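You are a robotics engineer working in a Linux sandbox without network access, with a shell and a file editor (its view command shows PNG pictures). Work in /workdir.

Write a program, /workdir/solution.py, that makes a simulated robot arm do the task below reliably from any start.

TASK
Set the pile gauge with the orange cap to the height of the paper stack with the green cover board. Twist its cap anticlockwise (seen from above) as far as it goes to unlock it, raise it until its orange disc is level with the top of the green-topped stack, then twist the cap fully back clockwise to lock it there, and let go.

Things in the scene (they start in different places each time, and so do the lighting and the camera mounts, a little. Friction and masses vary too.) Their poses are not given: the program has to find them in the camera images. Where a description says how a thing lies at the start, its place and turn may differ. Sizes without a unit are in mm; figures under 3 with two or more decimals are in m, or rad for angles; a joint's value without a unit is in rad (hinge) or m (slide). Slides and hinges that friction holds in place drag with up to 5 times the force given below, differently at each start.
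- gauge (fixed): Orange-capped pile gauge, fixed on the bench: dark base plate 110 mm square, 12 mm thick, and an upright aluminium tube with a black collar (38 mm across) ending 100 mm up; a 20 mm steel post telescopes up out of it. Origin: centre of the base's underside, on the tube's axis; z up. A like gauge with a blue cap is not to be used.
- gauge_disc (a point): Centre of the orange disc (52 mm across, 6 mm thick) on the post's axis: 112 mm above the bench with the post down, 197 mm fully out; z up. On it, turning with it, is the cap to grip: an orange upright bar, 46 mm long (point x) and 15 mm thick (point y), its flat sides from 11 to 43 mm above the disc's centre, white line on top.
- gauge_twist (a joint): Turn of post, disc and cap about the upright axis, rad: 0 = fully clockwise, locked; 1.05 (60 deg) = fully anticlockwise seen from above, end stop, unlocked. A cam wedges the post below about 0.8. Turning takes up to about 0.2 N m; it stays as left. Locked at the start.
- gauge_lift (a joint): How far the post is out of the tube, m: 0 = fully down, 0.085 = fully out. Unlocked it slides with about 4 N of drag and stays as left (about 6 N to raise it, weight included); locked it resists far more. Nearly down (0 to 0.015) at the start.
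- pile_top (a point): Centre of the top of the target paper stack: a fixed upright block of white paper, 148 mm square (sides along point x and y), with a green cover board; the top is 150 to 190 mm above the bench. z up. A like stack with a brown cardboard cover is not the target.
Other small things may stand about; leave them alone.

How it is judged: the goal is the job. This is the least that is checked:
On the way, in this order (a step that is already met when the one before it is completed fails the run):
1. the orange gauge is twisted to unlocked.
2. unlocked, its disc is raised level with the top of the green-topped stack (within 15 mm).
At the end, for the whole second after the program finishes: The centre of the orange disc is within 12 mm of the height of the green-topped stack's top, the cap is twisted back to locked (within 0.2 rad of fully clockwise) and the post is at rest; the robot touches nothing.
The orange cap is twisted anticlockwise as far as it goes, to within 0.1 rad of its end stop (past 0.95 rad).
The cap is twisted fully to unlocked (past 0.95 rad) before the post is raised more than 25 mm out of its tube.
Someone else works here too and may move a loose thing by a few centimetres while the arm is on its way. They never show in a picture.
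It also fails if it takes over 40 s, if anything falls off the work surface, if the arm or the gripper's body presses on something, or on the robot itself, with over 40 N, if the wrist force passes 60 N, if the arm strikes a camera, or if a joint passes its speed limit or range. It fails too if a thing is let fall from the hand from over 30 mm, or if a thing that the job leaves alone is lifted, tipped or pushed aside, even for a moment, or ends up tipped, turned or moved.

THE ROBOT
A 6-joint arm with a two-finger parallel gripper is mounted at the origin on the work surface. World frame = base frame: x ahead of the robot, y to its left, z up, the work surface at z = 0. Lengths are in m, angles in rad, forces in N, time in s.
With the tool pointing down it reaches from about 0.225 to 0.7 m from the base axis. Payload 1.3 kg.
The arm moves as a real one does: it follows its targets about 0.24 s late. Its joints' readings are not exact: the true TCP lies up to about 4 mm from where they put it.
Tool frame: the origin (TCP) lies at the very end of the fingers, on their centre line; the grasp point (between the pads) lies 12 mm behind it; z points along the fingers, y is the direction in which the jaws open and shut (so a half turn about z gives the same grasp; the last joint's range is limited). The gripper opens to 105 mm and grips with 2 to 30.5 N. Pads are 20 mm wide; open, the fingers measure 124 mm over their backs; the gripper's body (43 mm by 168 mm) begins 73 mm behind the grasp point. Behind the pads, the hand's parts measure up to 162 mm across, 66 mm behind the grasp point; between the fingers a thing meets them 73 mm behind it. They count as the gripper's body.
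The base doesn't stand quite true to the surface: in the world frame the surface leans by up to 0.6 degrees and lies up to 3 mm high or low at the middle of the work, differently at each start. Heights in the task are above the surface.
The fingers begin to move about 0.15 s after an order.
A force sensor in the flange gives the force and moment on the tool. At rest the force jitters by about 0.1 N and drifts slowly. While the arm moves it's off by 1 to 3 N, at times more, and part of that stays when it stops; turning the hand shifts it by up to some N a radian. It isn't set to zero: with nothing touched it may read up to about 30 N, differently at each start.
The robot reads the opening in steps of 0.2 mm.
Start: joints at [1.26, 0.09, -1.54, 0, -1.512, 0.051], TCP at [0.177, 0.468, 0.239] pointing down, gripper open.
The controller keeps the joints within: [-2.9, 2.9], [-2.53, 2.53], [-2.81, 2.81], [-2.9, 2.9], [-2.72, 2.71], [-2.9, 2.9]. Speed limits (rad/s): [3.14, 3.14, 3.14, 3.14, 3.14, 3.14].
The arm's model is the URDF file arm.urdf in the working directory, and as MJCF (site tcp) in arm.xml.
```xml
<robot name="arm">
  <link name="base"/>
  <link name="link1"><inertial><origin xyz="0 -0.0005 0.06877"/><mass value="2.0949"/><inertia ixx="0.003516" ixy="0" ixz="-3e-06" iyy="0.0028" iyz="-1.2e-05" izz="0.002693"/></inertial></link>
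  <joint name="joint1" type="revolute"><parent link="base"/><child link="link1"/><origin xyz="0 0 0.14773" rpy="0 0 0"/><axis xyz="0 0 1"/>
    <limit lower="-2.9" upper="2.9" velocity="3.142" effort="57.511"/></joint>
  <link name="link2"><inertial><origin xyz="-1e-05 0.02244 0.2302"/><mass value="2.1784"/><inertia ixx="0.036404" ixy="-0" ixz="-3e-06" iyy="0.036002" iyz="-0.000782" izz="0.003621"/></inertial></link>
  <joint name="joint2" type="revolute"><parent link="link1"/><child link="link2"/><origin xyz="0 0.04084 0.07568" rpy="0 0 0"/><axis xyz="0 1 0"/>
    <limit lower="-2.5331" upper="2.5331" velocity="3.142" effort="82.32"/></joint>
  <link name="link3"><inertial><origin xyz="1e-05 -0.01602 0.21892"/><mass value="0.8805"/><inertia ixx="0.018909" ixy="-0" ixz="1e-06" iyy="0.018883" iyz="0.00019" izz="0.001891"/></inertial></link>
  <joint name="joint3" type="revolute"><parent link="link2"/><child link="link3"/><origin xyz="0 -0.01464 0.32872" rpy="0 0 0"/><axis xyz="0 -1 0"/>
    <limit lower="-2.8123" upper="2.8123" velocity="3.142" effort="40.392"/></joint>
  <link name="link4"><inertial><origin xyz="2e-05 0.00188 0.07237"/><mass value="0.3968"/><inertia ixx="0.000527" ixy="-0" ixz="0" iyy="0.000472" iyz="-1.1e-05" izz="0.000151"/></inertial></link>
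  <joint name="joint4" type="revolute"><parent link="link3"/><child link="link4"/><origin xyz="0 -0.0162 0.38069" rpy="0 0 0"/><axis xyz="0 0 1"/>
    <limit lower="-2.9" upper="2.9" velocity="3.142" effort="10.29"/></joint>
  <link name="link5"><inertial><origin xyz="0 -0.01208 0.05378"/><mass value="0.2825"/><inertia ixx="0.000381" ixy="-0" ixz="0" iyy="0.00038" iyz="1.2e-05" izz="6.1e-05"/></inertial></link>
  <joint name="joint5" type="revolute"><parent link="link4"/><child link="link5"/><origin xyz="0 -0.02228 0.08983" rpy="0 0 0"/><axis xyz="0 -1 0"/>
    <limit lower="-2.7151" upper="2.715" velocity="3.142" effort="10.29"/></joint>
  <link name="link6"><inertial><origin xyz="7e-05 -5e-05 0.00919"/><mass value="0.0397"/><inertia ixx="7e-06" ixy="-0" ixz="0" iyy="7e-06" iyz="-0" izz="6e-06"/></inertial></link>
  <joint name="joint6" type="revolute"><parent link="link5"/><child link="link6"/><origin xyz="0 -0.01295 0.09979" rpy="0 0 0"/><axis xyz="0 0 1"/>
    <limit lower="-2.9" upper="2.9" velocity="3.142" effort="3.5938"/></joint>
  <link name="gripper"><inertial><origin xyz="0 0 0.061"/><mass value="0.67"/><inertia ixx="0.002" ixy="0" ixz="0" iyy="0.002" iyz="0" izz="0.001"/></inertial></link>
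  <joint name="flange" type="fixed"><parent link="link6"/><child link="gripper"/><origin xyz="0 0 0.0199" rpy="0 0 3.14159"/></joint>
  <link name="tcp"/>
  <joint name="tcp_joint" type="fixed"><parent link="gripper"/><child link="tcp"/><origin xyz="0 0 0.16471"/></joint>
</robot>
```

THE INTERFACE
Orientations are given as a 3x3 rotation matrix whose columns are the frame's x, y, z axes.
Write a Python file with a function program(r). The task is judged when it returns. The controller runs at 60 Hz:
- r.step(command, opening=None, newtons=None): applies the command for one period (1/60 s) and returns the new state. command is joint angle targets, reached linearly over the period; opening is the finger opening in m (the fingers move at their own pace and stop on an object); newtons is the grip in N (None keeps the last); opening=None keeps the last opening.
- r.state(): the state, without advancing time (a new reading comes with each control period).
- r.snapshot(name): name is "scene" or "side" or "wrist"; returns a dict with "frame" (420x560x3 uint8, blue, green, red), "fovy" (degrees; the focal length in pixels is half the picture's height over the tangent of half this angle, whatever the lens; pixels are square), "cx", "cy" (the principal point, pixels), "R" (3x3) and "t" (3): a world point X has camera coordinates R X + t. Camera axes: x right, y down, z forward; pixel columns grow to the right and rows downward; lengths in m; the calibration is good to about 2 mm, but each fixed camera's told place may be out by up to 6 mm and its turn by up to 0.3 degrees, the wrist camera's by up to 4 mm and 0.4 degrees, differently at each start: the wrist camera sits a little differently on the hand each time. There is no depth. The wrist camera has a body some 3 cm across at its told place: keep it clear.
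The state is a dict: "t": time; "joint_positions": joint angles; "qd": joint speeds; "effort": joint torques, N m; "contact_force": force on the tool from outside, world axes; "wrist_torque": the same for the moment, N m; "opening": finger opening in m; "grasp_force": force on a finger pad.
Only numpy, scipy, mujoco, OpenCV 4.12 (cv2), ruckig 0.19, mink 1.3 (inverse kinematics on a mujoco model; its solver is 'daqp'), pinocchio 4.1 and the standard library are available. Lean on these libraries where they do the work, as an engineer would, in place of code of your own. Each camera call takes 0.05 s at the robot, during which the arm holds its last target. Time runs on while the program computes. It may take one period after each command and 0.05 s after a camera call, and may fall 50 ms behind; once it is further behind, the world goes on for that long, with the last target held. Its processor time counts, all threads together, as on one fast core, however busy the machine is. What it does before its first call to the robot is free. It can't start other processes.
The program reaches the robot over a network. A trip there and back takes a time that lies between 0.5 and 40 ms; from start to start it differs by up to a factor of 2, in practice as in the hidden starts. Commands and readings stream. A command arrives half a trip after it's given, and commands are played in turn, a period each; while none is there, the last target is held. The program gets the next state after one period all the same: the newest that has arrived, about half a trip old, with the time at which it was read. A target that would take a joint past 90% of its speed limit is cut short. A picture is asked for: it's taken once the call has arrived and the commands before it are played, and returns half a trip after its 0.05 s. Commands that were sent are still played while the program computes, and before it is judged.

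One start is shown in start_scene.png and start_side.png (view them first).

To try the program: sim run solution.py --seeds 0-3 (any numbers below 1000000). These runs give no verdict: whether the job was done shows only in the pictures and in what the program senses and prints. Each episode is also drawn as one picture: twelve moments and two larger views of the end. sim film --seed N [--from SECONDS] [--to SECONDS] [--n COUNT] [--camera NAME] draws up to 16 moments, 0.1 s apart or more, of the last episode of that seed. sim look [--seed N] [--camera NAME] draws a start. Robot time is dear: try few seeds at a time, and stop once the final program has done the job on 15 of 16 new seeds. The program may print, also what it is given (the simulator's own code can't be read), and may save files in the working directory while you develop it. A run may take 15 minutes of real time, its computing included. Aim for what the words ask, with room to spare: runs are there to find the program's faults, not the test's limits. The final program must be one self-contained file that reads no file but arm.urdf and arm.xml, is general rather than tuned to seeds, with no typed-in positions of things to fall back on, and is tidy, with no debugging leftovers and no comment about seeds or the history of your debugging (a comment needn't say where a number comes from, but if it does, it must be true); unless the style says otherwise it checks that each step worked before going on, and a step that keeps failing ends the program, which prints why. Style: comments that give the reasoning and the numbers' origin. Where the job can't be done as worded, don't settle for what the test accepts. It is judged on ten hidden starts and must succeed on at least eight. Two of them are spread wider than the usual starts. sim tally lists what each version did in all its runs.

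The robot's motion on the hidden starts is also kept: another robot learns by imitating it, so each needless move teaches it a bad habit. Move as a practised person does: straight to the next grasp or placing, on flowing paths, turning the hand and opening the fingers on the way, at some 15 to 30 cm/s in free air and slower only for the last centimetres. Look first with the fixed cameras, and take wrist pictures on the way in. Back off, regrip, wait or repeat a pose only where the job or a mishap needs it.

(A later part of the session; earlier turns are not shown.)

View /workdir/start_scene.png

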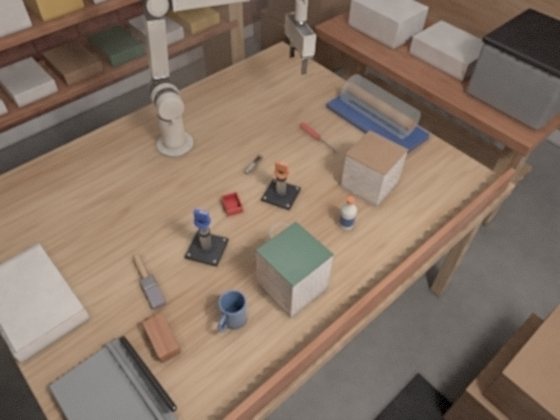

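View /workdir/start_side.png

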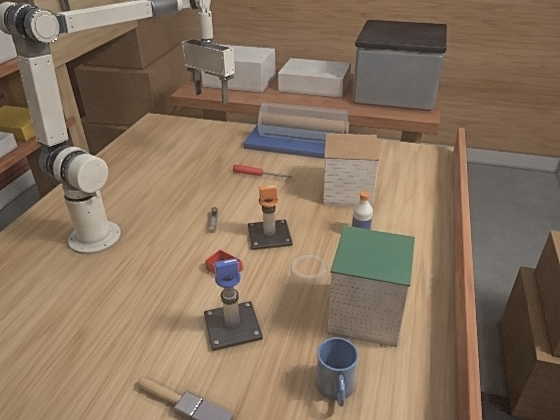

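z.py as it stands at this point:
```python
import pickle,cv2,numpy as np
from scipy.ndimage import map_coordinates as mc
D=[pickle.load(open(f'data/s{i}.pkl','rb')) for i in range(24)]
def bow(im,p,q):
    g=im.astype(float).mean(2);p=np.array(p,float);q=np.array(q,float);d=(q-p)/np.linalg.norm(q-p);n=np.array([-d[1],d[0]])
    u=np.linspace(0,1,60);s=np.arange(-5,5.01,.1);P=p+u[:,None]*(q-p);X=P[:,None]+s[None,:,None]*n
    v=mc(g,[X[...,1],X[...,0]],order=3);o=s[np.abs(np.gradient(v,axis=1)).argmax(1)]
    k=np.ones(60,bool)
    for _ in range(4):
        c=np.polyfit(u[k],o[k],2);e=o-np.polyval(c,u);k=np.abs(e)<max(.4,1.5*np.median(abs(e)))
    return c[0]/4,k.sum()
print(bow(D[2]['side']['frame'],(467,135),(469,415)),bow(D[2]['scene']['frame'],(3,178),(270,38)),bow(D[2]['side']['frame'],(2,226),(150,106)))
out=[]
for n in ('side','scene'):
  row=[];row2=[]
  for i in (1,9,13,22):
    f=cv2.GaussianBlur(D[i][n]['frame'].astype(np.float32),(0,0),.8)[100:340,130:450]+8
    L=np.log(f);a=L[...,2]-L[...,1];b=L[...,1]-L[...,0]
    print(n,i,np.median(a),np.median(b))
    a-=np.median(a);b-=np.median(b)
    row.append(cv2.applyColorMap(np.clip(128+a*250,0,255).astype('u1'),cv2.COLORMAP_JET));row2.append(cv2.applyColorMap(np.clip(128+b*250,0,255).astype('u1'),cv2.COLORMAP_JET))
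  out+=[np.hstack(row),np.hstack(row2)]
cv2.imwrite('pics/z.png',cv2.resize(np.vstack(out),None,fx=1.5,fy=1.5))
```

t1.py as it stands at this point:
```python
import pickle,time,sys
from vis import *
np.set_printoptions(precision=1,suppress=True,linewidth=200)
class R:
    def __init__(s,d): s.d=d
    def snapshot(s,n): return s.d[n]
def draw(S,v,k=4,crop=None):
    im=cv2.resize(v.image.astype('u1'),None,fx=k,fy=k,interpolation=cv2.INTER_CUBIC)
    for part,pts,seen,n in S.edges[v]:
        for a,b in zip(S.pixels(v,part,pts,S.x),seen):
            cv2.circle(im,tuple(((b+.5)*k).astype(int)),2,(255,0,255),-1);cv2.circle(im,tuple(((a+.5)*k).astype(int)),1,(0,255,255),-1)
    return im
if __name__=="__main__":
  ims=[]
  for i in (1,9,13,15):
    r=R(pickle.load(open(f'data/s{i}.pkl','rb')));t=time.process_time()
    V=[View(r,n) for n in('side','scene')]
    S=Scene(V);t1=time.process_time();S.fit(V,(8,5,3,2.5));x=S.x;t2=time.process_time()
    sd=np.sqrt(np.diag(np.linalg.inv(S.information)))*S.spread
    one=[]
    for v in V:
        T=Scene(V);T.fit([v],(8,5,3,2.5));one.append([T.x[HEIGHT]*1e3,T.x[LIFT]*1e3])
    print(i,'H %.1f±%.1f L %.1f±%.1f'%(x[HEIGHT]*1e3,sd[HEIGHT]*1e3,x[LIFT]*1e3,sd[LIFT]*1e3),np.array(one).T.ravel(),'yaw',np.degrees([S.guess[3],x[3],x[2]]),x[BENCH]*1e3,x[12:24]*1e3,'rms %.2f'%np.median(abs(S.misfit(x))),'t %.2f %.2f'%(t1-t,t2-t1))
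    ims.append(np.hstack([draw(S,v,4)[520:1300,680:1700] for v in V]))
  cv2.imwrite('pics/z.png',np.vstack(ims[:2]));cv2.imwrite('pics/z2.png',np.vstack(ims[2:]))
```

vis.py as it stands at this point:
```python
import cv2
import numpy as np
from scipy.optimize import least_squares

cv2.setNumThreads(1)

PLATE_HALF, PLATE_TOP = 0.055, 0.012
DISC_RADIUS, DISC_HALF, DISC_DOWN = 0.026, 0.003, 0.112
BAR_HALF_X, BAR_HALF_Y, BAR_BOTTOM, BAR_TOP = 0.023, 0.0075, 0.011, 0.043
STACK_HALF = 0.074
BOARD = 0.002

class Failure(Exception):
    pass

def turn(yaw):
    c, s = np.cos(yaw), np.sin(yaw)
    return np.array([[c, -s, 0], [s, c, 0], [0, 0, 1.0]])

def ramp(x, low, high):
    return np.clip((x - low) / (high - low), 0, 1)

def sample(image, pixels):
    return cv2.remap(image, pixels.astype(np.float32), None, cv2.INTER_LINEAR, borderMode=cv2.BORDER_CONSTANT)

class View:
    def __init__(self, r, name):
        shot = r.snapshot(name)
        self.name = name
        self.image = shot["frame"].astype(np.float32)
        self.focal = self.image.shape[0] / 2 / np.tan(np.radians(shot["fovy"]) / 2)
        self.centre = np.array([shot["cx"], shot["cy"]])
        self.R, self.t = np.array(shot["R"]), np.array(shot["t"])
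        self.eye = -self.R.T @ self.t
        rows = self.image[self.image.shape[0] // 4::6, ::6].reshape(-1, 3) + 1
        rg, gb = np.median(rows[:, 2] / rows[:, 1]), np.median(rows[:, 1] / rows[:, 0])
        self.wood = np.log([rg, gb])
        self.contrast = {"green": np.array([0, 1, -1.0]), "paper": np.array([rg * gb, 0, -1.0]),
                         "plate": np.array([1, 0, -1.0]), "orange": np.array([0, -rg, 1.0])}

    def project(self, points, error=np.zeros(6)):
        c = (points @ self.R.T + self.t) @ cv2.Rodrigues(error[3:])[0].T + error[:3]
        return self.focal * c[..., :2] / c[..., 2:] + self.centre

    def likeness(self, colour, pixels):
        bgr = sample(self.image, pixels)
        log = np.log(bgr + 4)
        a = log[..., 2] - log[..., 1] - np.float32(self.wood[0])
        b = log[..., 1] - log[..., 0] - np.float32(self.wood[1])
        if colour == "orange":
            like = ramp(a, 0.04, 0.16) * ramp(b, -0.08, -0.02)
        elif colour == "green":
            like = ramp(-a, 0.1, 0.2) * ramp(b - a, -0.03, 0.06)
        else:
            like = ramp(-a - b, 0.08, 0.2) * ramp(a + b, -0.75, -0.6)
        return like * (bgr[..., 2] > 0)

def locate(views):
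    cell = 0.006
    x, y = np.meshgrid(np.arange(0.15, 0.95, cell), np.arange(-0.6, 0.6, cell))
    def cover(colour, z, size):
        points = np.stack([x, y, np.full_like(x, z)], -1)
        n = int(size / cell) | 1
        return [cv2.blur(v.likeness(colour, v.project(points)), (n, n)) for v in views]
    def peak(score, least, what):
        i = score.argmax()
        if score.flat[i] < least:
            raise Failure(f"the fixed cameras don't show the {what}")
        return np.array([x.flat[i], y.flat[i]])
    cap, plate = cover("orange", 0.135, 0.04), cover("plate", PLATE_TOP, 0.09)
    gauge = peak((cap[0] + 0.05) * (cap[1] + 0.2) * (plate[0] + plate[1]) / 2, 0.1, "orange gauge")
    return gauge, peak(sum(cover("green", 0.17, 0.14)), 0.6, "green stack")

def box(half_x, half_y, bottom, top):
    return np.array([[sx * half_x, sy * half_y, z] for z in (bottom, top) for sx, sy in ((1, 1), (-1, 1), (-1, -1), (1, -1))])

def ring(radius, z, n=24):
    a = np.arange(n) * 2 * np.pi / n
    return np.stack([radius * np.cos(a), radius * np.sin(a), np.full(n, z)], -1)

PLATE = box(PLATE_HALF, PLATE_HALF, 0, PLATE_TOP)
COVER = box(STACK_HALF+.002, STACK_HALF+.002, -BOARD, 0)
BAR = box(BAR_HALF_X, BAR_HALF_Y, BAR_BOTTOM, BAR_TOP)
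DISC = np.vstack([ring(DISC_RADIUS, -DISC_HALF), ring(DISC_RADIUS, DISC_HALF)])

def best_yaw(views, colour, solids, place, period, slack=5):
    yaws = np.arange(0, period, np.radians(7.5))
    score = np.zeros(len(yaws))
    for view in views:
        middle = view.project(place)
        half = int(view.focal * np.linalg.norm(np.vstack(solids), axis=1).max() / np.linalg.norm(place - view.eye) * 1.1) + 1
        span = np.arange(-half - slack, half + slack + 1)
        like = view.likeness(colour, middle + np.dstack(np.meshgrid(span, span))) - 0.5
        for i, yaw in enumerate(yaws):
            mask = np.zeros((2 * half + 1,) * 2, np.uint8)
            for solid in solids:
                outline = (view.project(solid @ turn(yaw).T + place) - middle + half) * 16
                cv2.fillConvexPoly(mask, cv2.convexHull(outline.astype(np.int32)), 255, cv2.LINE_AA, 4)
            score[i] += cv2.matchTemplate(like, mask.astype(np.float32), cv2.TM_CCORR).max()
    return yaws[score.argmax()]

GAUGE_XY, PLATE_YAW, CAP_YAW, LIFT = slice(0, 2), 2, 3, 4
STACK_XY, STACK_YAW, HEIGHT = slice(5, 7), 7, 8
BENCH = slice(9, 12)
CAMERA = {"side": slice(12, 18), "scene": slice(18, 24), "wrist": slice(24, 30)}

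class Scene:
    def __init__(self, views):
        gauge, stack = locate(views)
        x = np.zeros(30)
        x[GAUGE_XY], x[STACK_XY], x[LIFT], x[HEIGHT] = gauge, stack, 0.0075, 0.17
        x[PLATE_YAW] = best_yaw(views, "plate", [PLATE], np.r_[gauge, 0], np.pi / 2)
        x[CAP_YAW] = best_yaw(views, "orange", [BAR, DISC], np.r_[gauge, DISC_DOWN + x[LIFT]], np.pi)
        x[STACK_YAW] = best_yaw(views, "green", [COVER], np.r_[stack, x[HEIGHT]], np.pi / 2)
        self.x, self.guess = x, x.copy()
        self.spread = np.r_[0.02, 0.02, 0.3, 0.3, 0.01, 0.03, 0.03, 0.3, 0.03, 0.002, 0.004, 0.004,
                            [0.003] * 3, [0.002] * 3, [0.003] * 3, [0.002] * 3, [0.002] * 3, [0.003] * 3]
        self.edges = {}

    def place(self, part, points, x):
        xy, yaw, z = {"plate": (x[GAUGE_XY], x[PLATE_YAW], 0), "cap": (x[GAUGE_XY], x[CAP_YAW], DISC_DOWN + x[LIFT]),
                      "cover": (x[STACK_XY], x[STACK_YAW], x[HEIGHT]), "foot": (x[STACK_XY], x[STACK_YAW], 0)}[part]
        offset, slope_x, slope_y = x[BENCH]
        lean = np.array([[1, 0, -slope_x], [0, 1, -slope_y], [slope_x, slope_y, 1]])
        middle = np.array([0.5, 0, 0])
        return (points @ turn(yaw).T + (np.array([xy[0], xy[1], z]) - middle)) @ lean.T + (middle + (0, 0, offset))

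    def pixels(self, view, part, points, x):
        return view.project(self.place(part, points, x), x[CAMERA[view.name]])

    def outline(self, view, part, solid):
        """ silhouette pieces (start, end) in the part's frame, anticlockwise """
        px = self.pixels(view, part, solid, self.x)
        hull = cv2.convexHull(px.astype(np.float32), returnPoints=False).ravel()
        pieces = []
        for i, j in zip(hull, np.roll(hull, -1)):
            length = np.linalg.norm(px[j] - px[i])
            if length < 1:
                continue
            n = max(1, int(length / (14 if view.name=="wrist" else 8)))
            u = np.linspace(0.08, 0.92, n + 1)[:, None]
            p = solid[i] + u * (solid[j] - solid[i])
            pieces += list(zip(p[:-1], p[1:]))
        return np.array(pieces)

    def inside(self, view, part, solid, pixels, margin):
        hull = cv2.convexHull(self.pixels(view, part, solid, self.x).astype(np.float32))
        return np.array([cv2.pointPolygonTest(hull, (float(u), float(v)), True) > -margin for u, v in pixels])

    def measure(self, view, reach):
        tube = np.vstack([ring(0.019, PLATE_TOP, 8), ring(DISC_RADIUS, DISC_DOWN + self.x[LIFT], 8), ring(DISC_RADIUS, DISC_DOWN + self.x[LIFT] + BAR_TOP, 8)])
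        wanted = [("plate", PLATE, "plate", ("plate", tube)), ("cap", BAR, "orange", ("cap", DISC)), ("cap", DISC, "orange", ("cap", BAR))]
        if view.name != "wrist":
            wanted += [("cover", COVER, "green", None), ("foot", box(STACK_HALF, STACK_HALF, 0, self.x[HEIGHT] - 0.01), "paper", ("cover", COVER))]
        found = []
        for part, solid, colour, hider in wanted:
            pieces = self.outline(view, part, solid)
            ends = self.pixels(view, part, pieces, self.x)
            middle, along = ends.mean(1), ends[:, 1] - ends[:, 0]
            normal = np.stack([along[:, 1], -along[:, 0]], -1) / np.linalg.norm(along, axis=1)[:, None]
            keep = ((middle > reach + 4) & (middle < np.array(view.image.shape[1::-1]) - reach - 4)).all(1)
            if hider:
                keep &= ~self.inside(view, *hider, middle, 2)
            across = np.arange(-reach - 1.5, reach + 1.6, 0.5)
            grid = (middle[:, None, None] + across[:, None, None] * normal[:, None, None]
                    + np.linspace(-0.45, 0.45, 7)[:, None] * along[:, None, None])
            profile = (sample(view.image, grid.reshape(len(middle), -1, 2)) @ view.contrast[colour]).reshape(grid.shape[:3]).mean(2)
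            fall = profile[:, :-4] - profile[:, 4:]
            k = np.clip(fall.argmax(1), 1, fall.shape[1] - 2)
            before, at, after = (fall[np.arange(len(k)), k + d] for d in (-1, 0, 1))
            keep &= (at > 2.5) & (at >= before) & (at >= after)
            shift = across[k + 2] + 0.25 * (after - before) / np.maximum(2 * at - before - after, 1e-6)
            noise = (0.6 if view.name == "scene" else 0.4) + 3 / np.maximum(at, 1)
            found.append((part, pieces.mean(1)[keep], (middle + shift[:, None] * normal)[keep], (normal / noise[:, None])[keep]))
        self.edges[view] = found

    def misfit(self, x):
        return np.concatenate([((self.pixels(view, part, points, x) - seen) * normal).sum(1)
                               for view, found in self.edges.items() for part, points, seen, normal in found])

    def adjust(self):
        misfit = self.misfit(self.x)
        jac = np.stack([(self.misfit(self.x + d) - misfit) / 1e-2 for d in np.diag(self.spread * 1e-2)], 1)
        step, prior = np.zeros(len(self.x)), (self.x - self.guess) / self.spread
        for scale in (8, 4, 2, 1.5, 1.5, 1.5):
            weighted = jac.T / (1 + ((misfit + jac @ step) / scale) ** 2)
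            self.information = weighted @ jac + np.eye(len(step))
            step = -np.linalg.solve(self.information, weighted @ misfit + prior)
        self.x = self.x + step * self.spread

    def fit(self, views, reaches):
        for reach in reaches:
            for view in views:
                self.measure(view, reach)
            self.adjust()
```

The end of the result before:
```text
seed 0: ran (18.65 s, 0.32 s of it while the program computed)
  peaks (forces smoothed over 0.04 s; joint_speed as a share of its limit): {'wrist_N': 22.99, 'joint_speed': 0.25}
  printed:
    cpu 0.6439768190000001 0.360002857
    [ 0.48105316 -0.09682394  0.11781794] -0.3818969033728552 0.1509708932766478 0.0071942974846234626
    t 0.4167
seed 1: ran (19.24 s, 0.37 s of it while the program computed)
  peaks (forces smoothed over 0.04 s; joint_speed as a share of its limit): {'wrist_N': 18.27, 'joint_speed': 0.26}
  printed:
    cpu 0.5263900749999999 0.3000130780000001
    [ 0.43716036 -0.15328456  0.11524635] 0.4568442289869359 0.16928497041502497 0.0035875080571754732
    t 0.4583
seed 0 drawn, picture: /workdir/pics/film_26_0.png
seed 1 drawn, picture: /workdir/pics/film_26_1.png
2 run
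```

```bash
cd /workdir; python -c "import matplotlib" ; cat > plot.py <<'E'
import pickle,glob,cv2,numpy as np,sys
def panel(t,Y,name,w=950,h=200):
    im=np.full((h,w,3),255,'u1');Y=np.atleast_2d(Y.T).T;lo,hi=Y.min(),Y.max()+1e-9
    X=lambda t_:(t_-t[0])/(t[-1]-t[0])*(w-10)+5
    for s in range(int(t[0])+1,int(t[-1])+1): cv2.line(im,(int(X(s)),0),(int(X(s)),h),(225,)*3);cv2.putText(im,str(s),(int(X(s)),h-3),0,.35,(0,0,0))
    y0=int(h-10-(0-lo)/(hi-lo)*(h-25));cv2.line(im,(0,y0),(w,y0),(200,)*3)
    for y,c in zip(Y.T,[(0,0,255),(0,150,0),(255,0,0),(0,0,0)]):
        cv2.polylines(im,[np.c_[X(t),h-10-(y-lo)/(hi-lo)*(h-25)].astype('i4')],False,c,1,cv2.LINE_AA)
    cv2.putText(im,'%s [%.3f %.3f]'%(name,lo,hi),(5,12),0,.5,(0,0,0));return im
cols=[];W=[]
for f in sorted(glob.glob('data/e_*'))[-int(sys.argv[1]):]:
    shots,L=pickle.load(open(f,'rb'))[:2];t=L[:,0];k=np.argmax(L[:,15]<.035)-20
    v=np.linalg.norm(L[4:,5:8]-L[:-4,5:8],axis=1)/(t[4:]-t[:-4]+1e-9)
    cols.append(np.vstack([panel(t[4:],v,'speed'),panel(t,L[:,[3,7]],'z'),panel(t,L[:,[4,8]],'yaw'),panel(t,L[:,9:12]-L[k,9:12],'F'),panel(t,L[:,14]-L[k,14],'Tz'),panel(t,np.c_[np.minimum(L[:,15],.025)*1e3,L[:,16]],'open,grip'),panel(t,L[:,17:19]*1e3,'give')]))
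    W+=[d['frame'] for n,d,s in shots if n=='wrist']
cv2.imwrite('pics/z.png',np.hstack(cols))
W+=[W[0]*0]*(-len(W)%4);cv2.imwrite('pics/z2.png',np.vstack([np.hstack(W[i:i+4]) for i in range(0,len(W),4)]))
E
python plot.py 2
```

View /workdir/pics/z.png

View /workdir/pics/z2.png

View /workdir/pics/film_26_0.png

```text
Traceback (most recent call last):
  File "<string>", line 1, in <module>
    import matplotlib
ModuleNotFoundError: No module named 'matplotlib'
```

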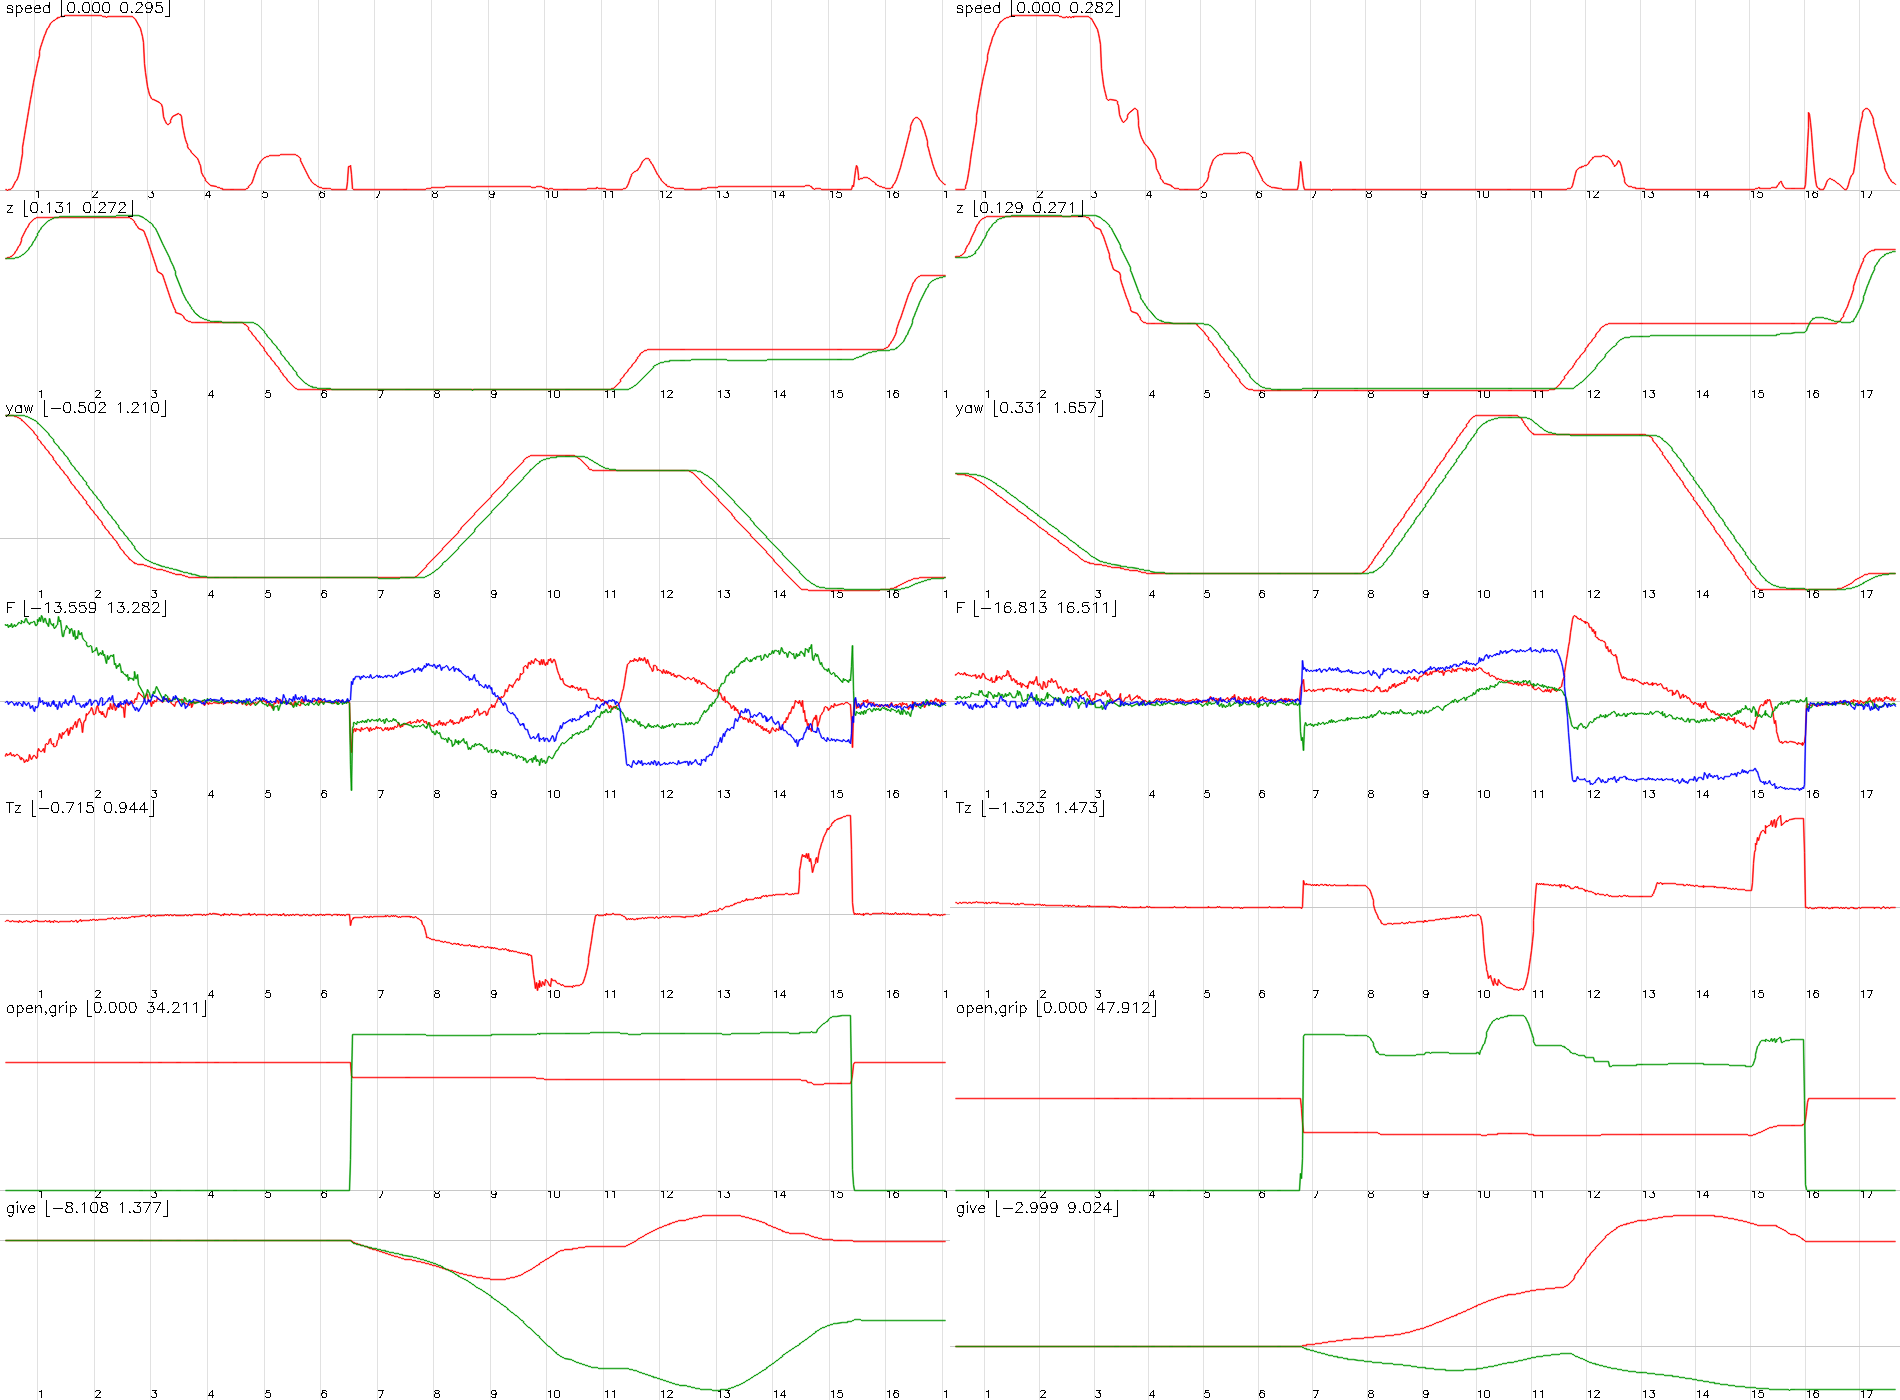

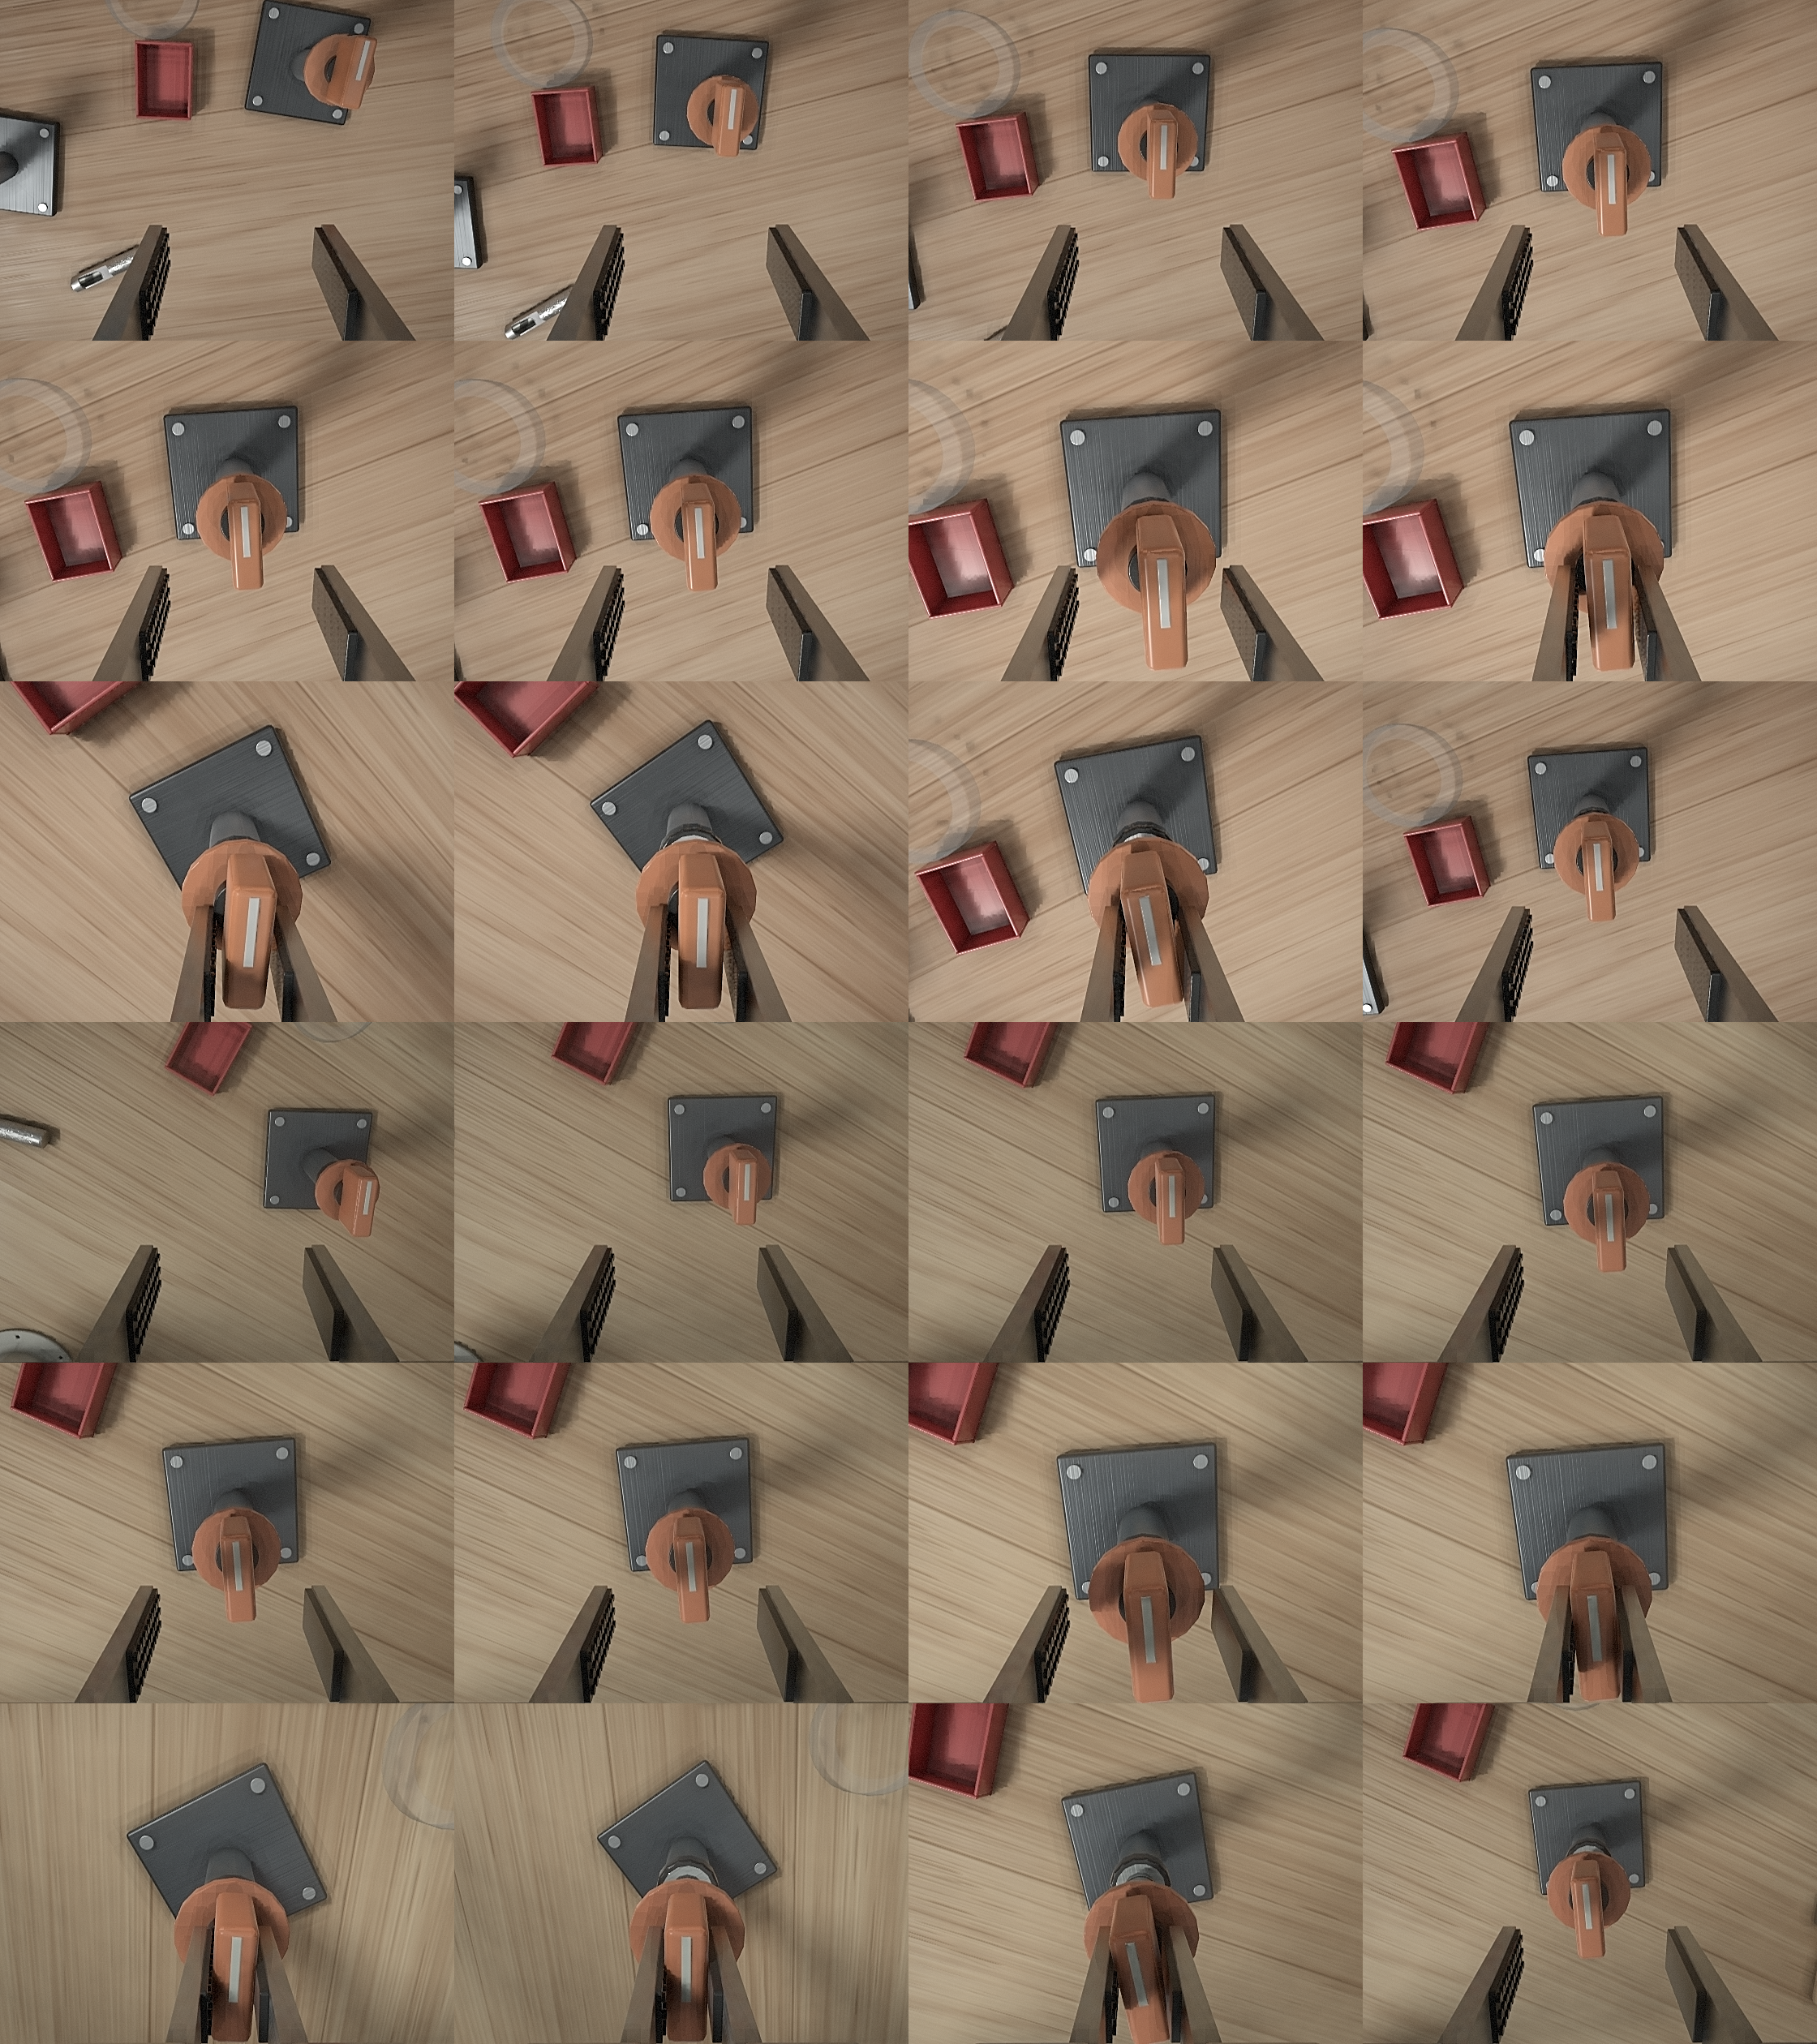

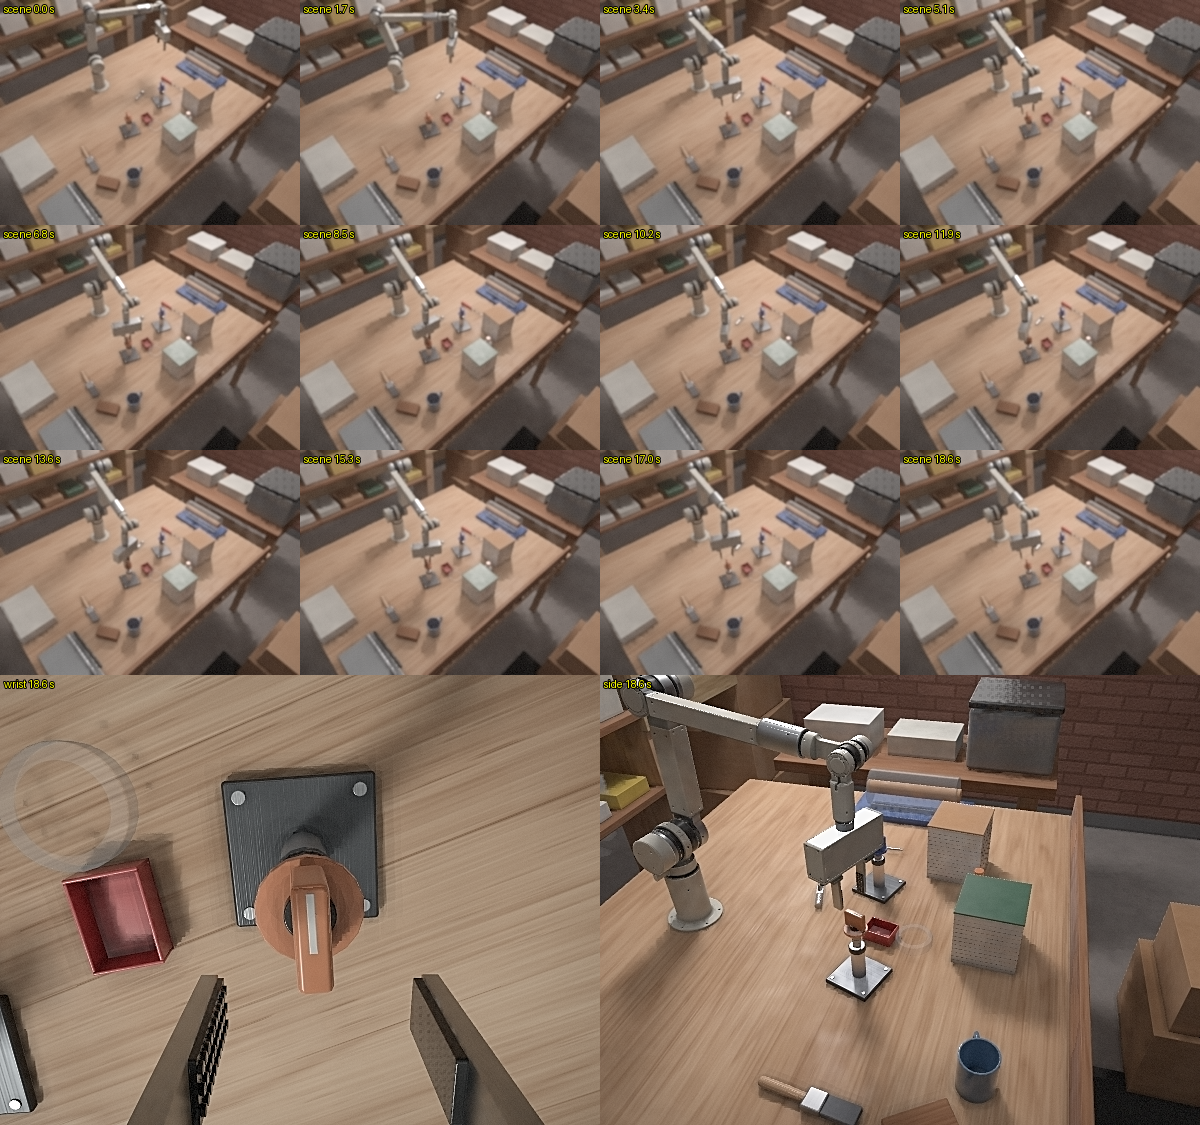

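```bash
cd /workdir; cat > t3.py <<'E'
import pickle,glob,numpy as np
from scipy.optimize import least_squares
from scipy.signal import lfilter
np.set_printoptions(precision=3,suppress=True,linewidth=200)
for f in sorted(glob.glob('data/e_*')):
    shots,L=pickle.load(open(f,'rb'));t=L[:,0]
    m=t<6.2;T=np.arange(t[0],6.2,1/60);c=np.interp(T,t,L[:,3]);z=np.interp(T,t,L[:,7])
    def mod(p):
        y=np.interp(T-p[0],T,c)-c[0]
        for _ in range(2): a=np.exp(-1/60/p[1]);y=lfilter([1-a],[1,-a],y)
        return y+c[0]+p[2]-z
    s=least_squares(mod,[.05,.1,0]);print(s.x,abs(s.fun).max())
    y=L[m,8];F=L[m,9:12]
    print(np.c_[t[m],y,F,L[m,12:15]][::25])
    k=np.argmax(L[:,15]<.058)-3;k=np.argmax(L[:,15]<.035)-22;print(L[k:k+40:2][:,[0,5,6,7,8,9,10,11,14,15,16]]*[1,1e3,1e3,1e3,1,1,1,1,1,1e3,1])
    print([round(s['t'],3) for n,d,s in shots],np.unique(np.diff(t).round(3)))
E
python t3.py
cp vis.py vis0.py; sed -i 's/profile = (sample(view.image, grid.reshape(len(middle), -1, 2)) @/profile = (sample(view.image, grid.reshape(len(middle), -1, 2))**2.2\/(2.2*110**1.2) @/' vis.py; sed -i 's/"paper": np.array(\[rg \* gb,/"paper": np.array([(rg * gb)**2.2,/; s/\[0, -rg, 1.0\]/[0, -rg**2.2, 1.0]/; s/\*\*2.2\/(2.2\*110\*\*1.2) @ view.contrast\[colour\])/**2.2 @ view.contrast[colour]\/(2.2*110**1.2))/' vis.py;  OMP_NUM_THREADS=1 python t2.py; cp vis0.py vis.py
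```

```text
[0.114 0.078 0.001] 0.002459020803500661
[[  0.417   1.21    7.753  15.468 -26.049   0.386  -0.48   -0.164]
 [  0.833   1.189   7.031  15.875 -26.06    0.422  -0.45   -0.169]
 [  1.25    0.98    9.566  15.391 -25.923   0.334  -0.492  -0.166]
 [  1.667   0.681  13.077  13.222 -25.888   0.253  -0.522  -0.155]
 [  2.083   0.373  14.415  11.076 -25.941   0.144  -0.535  -0.15 ]
 [  2.5     0.068  15.232   8.357 -26.134   0.043  -0.494  -0.13 ]
 [  2.992  -0.226  15.98    4.433 -25.811  -0.055  -0.443  -0.114]
 [  3.575  -0.327  16.175   3.797 -26.171  -0.069  -0.425  -0.11 ]
 [  4.075  -0.378  15.81    3.812 -25.528  -0.06   -0.401  -0.098]
 [  4.65   -0.382  16.066   3.938 -25.786  -0.068  -0.395  -0.099]
 [  5.067  -0.382  16.13    3.066 -26.021  -0.082  -0.408  -0.104]
 [  5.483  -0.382  15.967   3.262 -25.624  -0.073  -0.41   -0.106]
 [  5.9    -0.382  16.074   3.302 -25.447  -0.086  -0.409  -0.103]]
[[  6.05  481.134 -96.843 132.397  -0.382  15.956   3.365 -25.496  -0.097  60.016   0.   ]
 [  6.083 481.138 -96.846 132.296  -0.382  16.134   3.746 -25.872  -0.1    60.016   0.   ]
 [  6.192 481.128 -96.847 132.084  -0.382  16.031   3.505 -26.049  -0.106  60.016   0.   ]
 [  6.225 481.124 -96.843 132.039  -0.382  15.937   3.464 -25.993  -0.099  60.016   0.   ]
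 [  6.258 481.117 -96.843 132.001  -0.382  16.08    3.596 -25.754  -0.096  60.016   0.   ]
 [  6.292 481.11  -96.839 131.973  -0.382  15.998   3.242 -25.765  -0.101  60.016   0.   ]
 [  6.325 481.103 -96.84  131.946  -0.382  16.109   3.233 -25.627  -0.1    60.016   0.   ]
 [  6.358 481.096 -96.841 131.923  -0.382  16.179   3.548 -25.897  -0.104  58.28    0.   ]
 [  6.392 481.092 -96.837 131.906  -0.382  16.152   3.301 -25.613  -0.112  53.816   0.   ]
 [  6.425 481.085 -96.838 131.888  -0.382  16.005   3.5   -26.036  -0.109  47.616   0.   ]
 [  6.458 481.08  -96.838 131.878  -0.382  16.11    3.445 -25.865  -0.101  40.672   0.   ]
 [  6.492 481.078 -96.837 131.869  -0.382  16.28    3.602 -25.869  -0.099  33.48    0.   ]
 [  6.525 480.713 -97.777 131.834  -0.382  10.414  -5.975 -25.484  -0.206  26.04    5.91 ]
 [  6.558 480.063 -99.324 131.736  -0.383  11.274  -0.332 -23.265  -0.148  22.072  30.462]
 [  6.592 480.051 -99.343 131.714  -0.384  11.857   0.537 -22.476  -0.135  22.072  30.454]
 [  6.625 480.053 -99.341 131.71   -0.384  11.539   0.438 -22.099  -0.124  22.072  30.456]
 [  6.658 480.052 -99.341 131.71   -0.384  11.833   0.674 -22.035  -0.124  22.072  30.457]
 [  6.692 480.051 -99.345 131.708  -0.384  11.845   0.589 -22.064  -0.127  22.072  30.457]
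 [  6.725 480.051 -99.344 131.708  -0.384  12.207   0.502 -22.016  -0.13   22.072  30.457]
 [  6.758 480.052 -99.349 131.711  -0.384  11.915   0.711 -21.917  -0.117  22.072  30.458]]
[0.067, 0.142, 2.858, 3.192, 3.525, 3.858, 4.192, 4.517, 6.158, 7.567, 10.4, 12.433, 15.217, 17.133, 17.208, 17.283] [0.017 0.092 0.1  ]
[0.116 0.079 0.   ] 0.0022608091457985147
[[  0.458   1.21    2.021 -14.973  -6.956  -0.167   0.055  -0.174]
 [  0.875   1.201   1.701 -13.952  -7.264  -0.146   0.066  -0.178]
 [  1.292   1.111   1.506 -14.358  -5.557  -0.158   0.072  -0.187]
 [  1.708   0.983   0.365 -15.272  -7.384  -0.15    0.072  -0.195]
 [  2.125   0.851  -0.302 -14.269  -6.605  -0.145   0.098  -0.221]
 [  2.542   0.719  -1.    -14.825  -6.64   -0.132   0.105  -0.237]
 [  2.958   0.588  -2.849 -15.981  -6.551  -0.119   0.101  -0.244]
 [  3.542   0.509  -2.864 -16.026  -7.243  -0.121   0.112  -0.248]
 [  4.125   0.467  -2.593 -16.172  -6.64   -0.113   0.101  -0.255]
 [  4.625   0.457  -2.597 -15.901  -6.515  -0.101   0.12   -0.255]
 [  5.117   0.457  -2.398 -15.739  -5.828  -0.104   0.11   -0.253]
 [  5.533   0.457  -1.958 -15.854  -5.873  -0.109   0.113  -0.262]
 [  5.95    0.457  -2.909 -15.676  -6.858  -0.108   0.112  -0.257]]
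[[   6.3    437.234 -153.321  129.818    0.457   -2.542  -15.911   -6.52    -0.248   60.016    0.   ]
 [   6.333  437.24  -153.322  129.722    0.457   -2.939  -15.383   -6.502   -0.249   60.016    0.   ]
 [   6.442  437.23  -153.322  129.506    0.457   -2.604  -15.718   -6.491   -0.255   60.016    0.   ]
 [   6.475  437.226 -153.318  129.464    0.457   -2.349  -15.704   -6.229   -0.254   60.016    0.   ]
 [   6.508  437.221 -153.317  129.429    0.457   -2.332  -15.88    -6.251   -0.253   60.016    0.   ]
 [   6.542  437.214 -153.316  129.397    0.457   -2.862  -15.781   -6.401   -0.251   60.016    0.   ]
 [   6.575  437.207 -153.314  129.373    0.457   -2.939  -15.651   -6.106   -0.255   60.016    0.   ]
 [   6.608  437.201 -153.311  129.352    0.457   -2.528  -15.722   -6.401   -0.252   58.28     0.   ]
 [   6.642  437.193 -153.309  129.33     0.457   -2.698  -15.841   -6.307   -0.251   53.816    0.   ]
 [   6.675  437.19  -153.309  129.317    0.457   -2.452  -15.937   -6.562   -0.254   47.616    0.   ]
 [   6.708  437.186 -153.309  129.307    0.457   -2.698  -15.696   -6.258   -0.249   40.672    0.   ]
 [   6.742  437.179 -153.306  129.294    0.457   -2.566  -15.824   -6.268   -0.251   33.48     0.   ]
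 [   6.775  437.468 -153.83   129.403    0.457   -0.461  -21.023   -7.062   -0.253   26.04     4.418]
 [   6.808  438.39  -155.488  130.279    0.457    0.774  -22.186    1.312   -0.244   18.6      8.651]
 [   6.842  438.583 -155.773  130.582    0.457   -0.962  -20.119   -0.067    0.109   15.872   42.593]
 [   6.875  438.58  -155.781  130.59     0.457   -0.827  -19.679   -0.758    0.113   15.872   42.581]
 [   6.908  438.583 -155.783  130.59     0.457   -0.807  -19.959   -0.464    0.113   15.872   42.599]
 [   6.942  438.584 -155.783  130.591    0.457   -0.543  -19.632   -0.722    0.11    15.872   42.596]
 [   6.975  438.584 -155.783  130.59     0.457   -1.08   -19.955   -0.575    0.105   15.872   42.586]
 [   7.008  438.583 -155.783  130.591    0.457   -0.689  -20.144   -0.556    0.105   15.872   42.575]]
[0.067, 0.142, 3.108, 3.442, 3.775, 4.108, 4.442, 4.767, 6.408, 7.817, 10.642, 13.033, 15.808, 17.717, 17.792, 17.867] [0.017 0.092 0.1  ]
{'coverhalf': np.float64(0.836), 'paperhalf': np.float64(-0.095), 'platehalf': np.float64(-0.361), 'k1side': np.float64(0.0), 'k1scene': np.float64(0.0), 'footside': np.float64(0.0), 'footscene': np.float64(0.0)} [0.09 0.11 0.08]
 H [148. 149. 152. 152. 152. 153. 155. 156. 157. 161. 162. 162. 163. 167. 168. 168. 168. 171. 176. 176. 177. 178. 181. 181.] 
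 L [ 2.  4.  4.  4.  5.  5.  6.  6.  6.  7.  8.  8.  9. 10. 11. 11. 11. 12. 12. 14. 14. 16. 18. 18.] 
 [ 0.31  1.03  0.69  0.3  -0.67 -1.71  0.21  0.05 -0.24  0.27 -0.35  1.49  0.35  0.52  0.01] 
 [0.98 3.75 4.67 1.32 1.63 1.31 1.25 0.97 1.27 1.29 1.51 1.55 1.13 1.01 1.06]
{'coverhalf': np.float64(1.093), 'paperhalf': np.float64(0.274), 'platehalf': np.float64(-0.239), 'k1side': np.float64(-0.012), 'k1scene': np.float64(-0.121), 'footside': np.float64(0.0), 'footscene': np.float64(0.0)} [0.11 0.13 0.09 0.01 0.02]
 H [147. 149. 152. 152. 153. 153. 155. 155. 157. 160. 162. 163. 164. 167. 168. 168. 168. 171. 176. 176. 177. 178. 180. 181.] 
 L [ 2.  4.  4.  4.  5.  5.  6.  6.  7.  7.  8.  9.  9. 10. 11. 11. 11. 12. 12. 14. 15. 16. 18. 18.] 
 [ 0.24  0.91  0.34  0.22 -0.56 -0.92  0.08  0.   -0.14  0.05 -0.24  0.85  0.26  0.37 -0.06] 
 [0.96 3.75 4.63 1.32 1.6  1.31 1.27 0.97 1.31 1.3  1.49 1.54 1.14 1.01 1.16]
{'coverhalf': np.float64(0.461), 'paperhalf': np.float64(0.149), 'platehalf': np.float64(-0.259), 'k1side': np.float64(-0.011), 'k1scene': np.float64(0.034), 'footside': np.float64(7.611), 'footscene': np.float64(12.867)} [0.12 0.13 0.09 0.01 0.02 0.63 0.99]
 H [154. 155. 157. 158. 159. 160. 160. 161. 163. 165. 168. 169. 170. 173. 173. 174. 174. 177. 181. 182. 183. 184. 184. 184.] 
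 L [ 2.  4.  4.  5.  5.  5.  6.  6.  7.  7.  8.  8.  9. 11. 11. 11. 11. 12. 12. 15. 15. 16. 18. 18.] 
 [-0.01  0.09  0.02 -0.23  0.21 -0.2   0.   -0.16  0.12  0.37 -0.31  0.25  0.05  0.29 -0.07] 
 [1.04 3.72 4.2  1.33 1.73 1.49 1.14 0.9  1.17 1.4  1.45 1.37 1.13 0.89 1.05]
```

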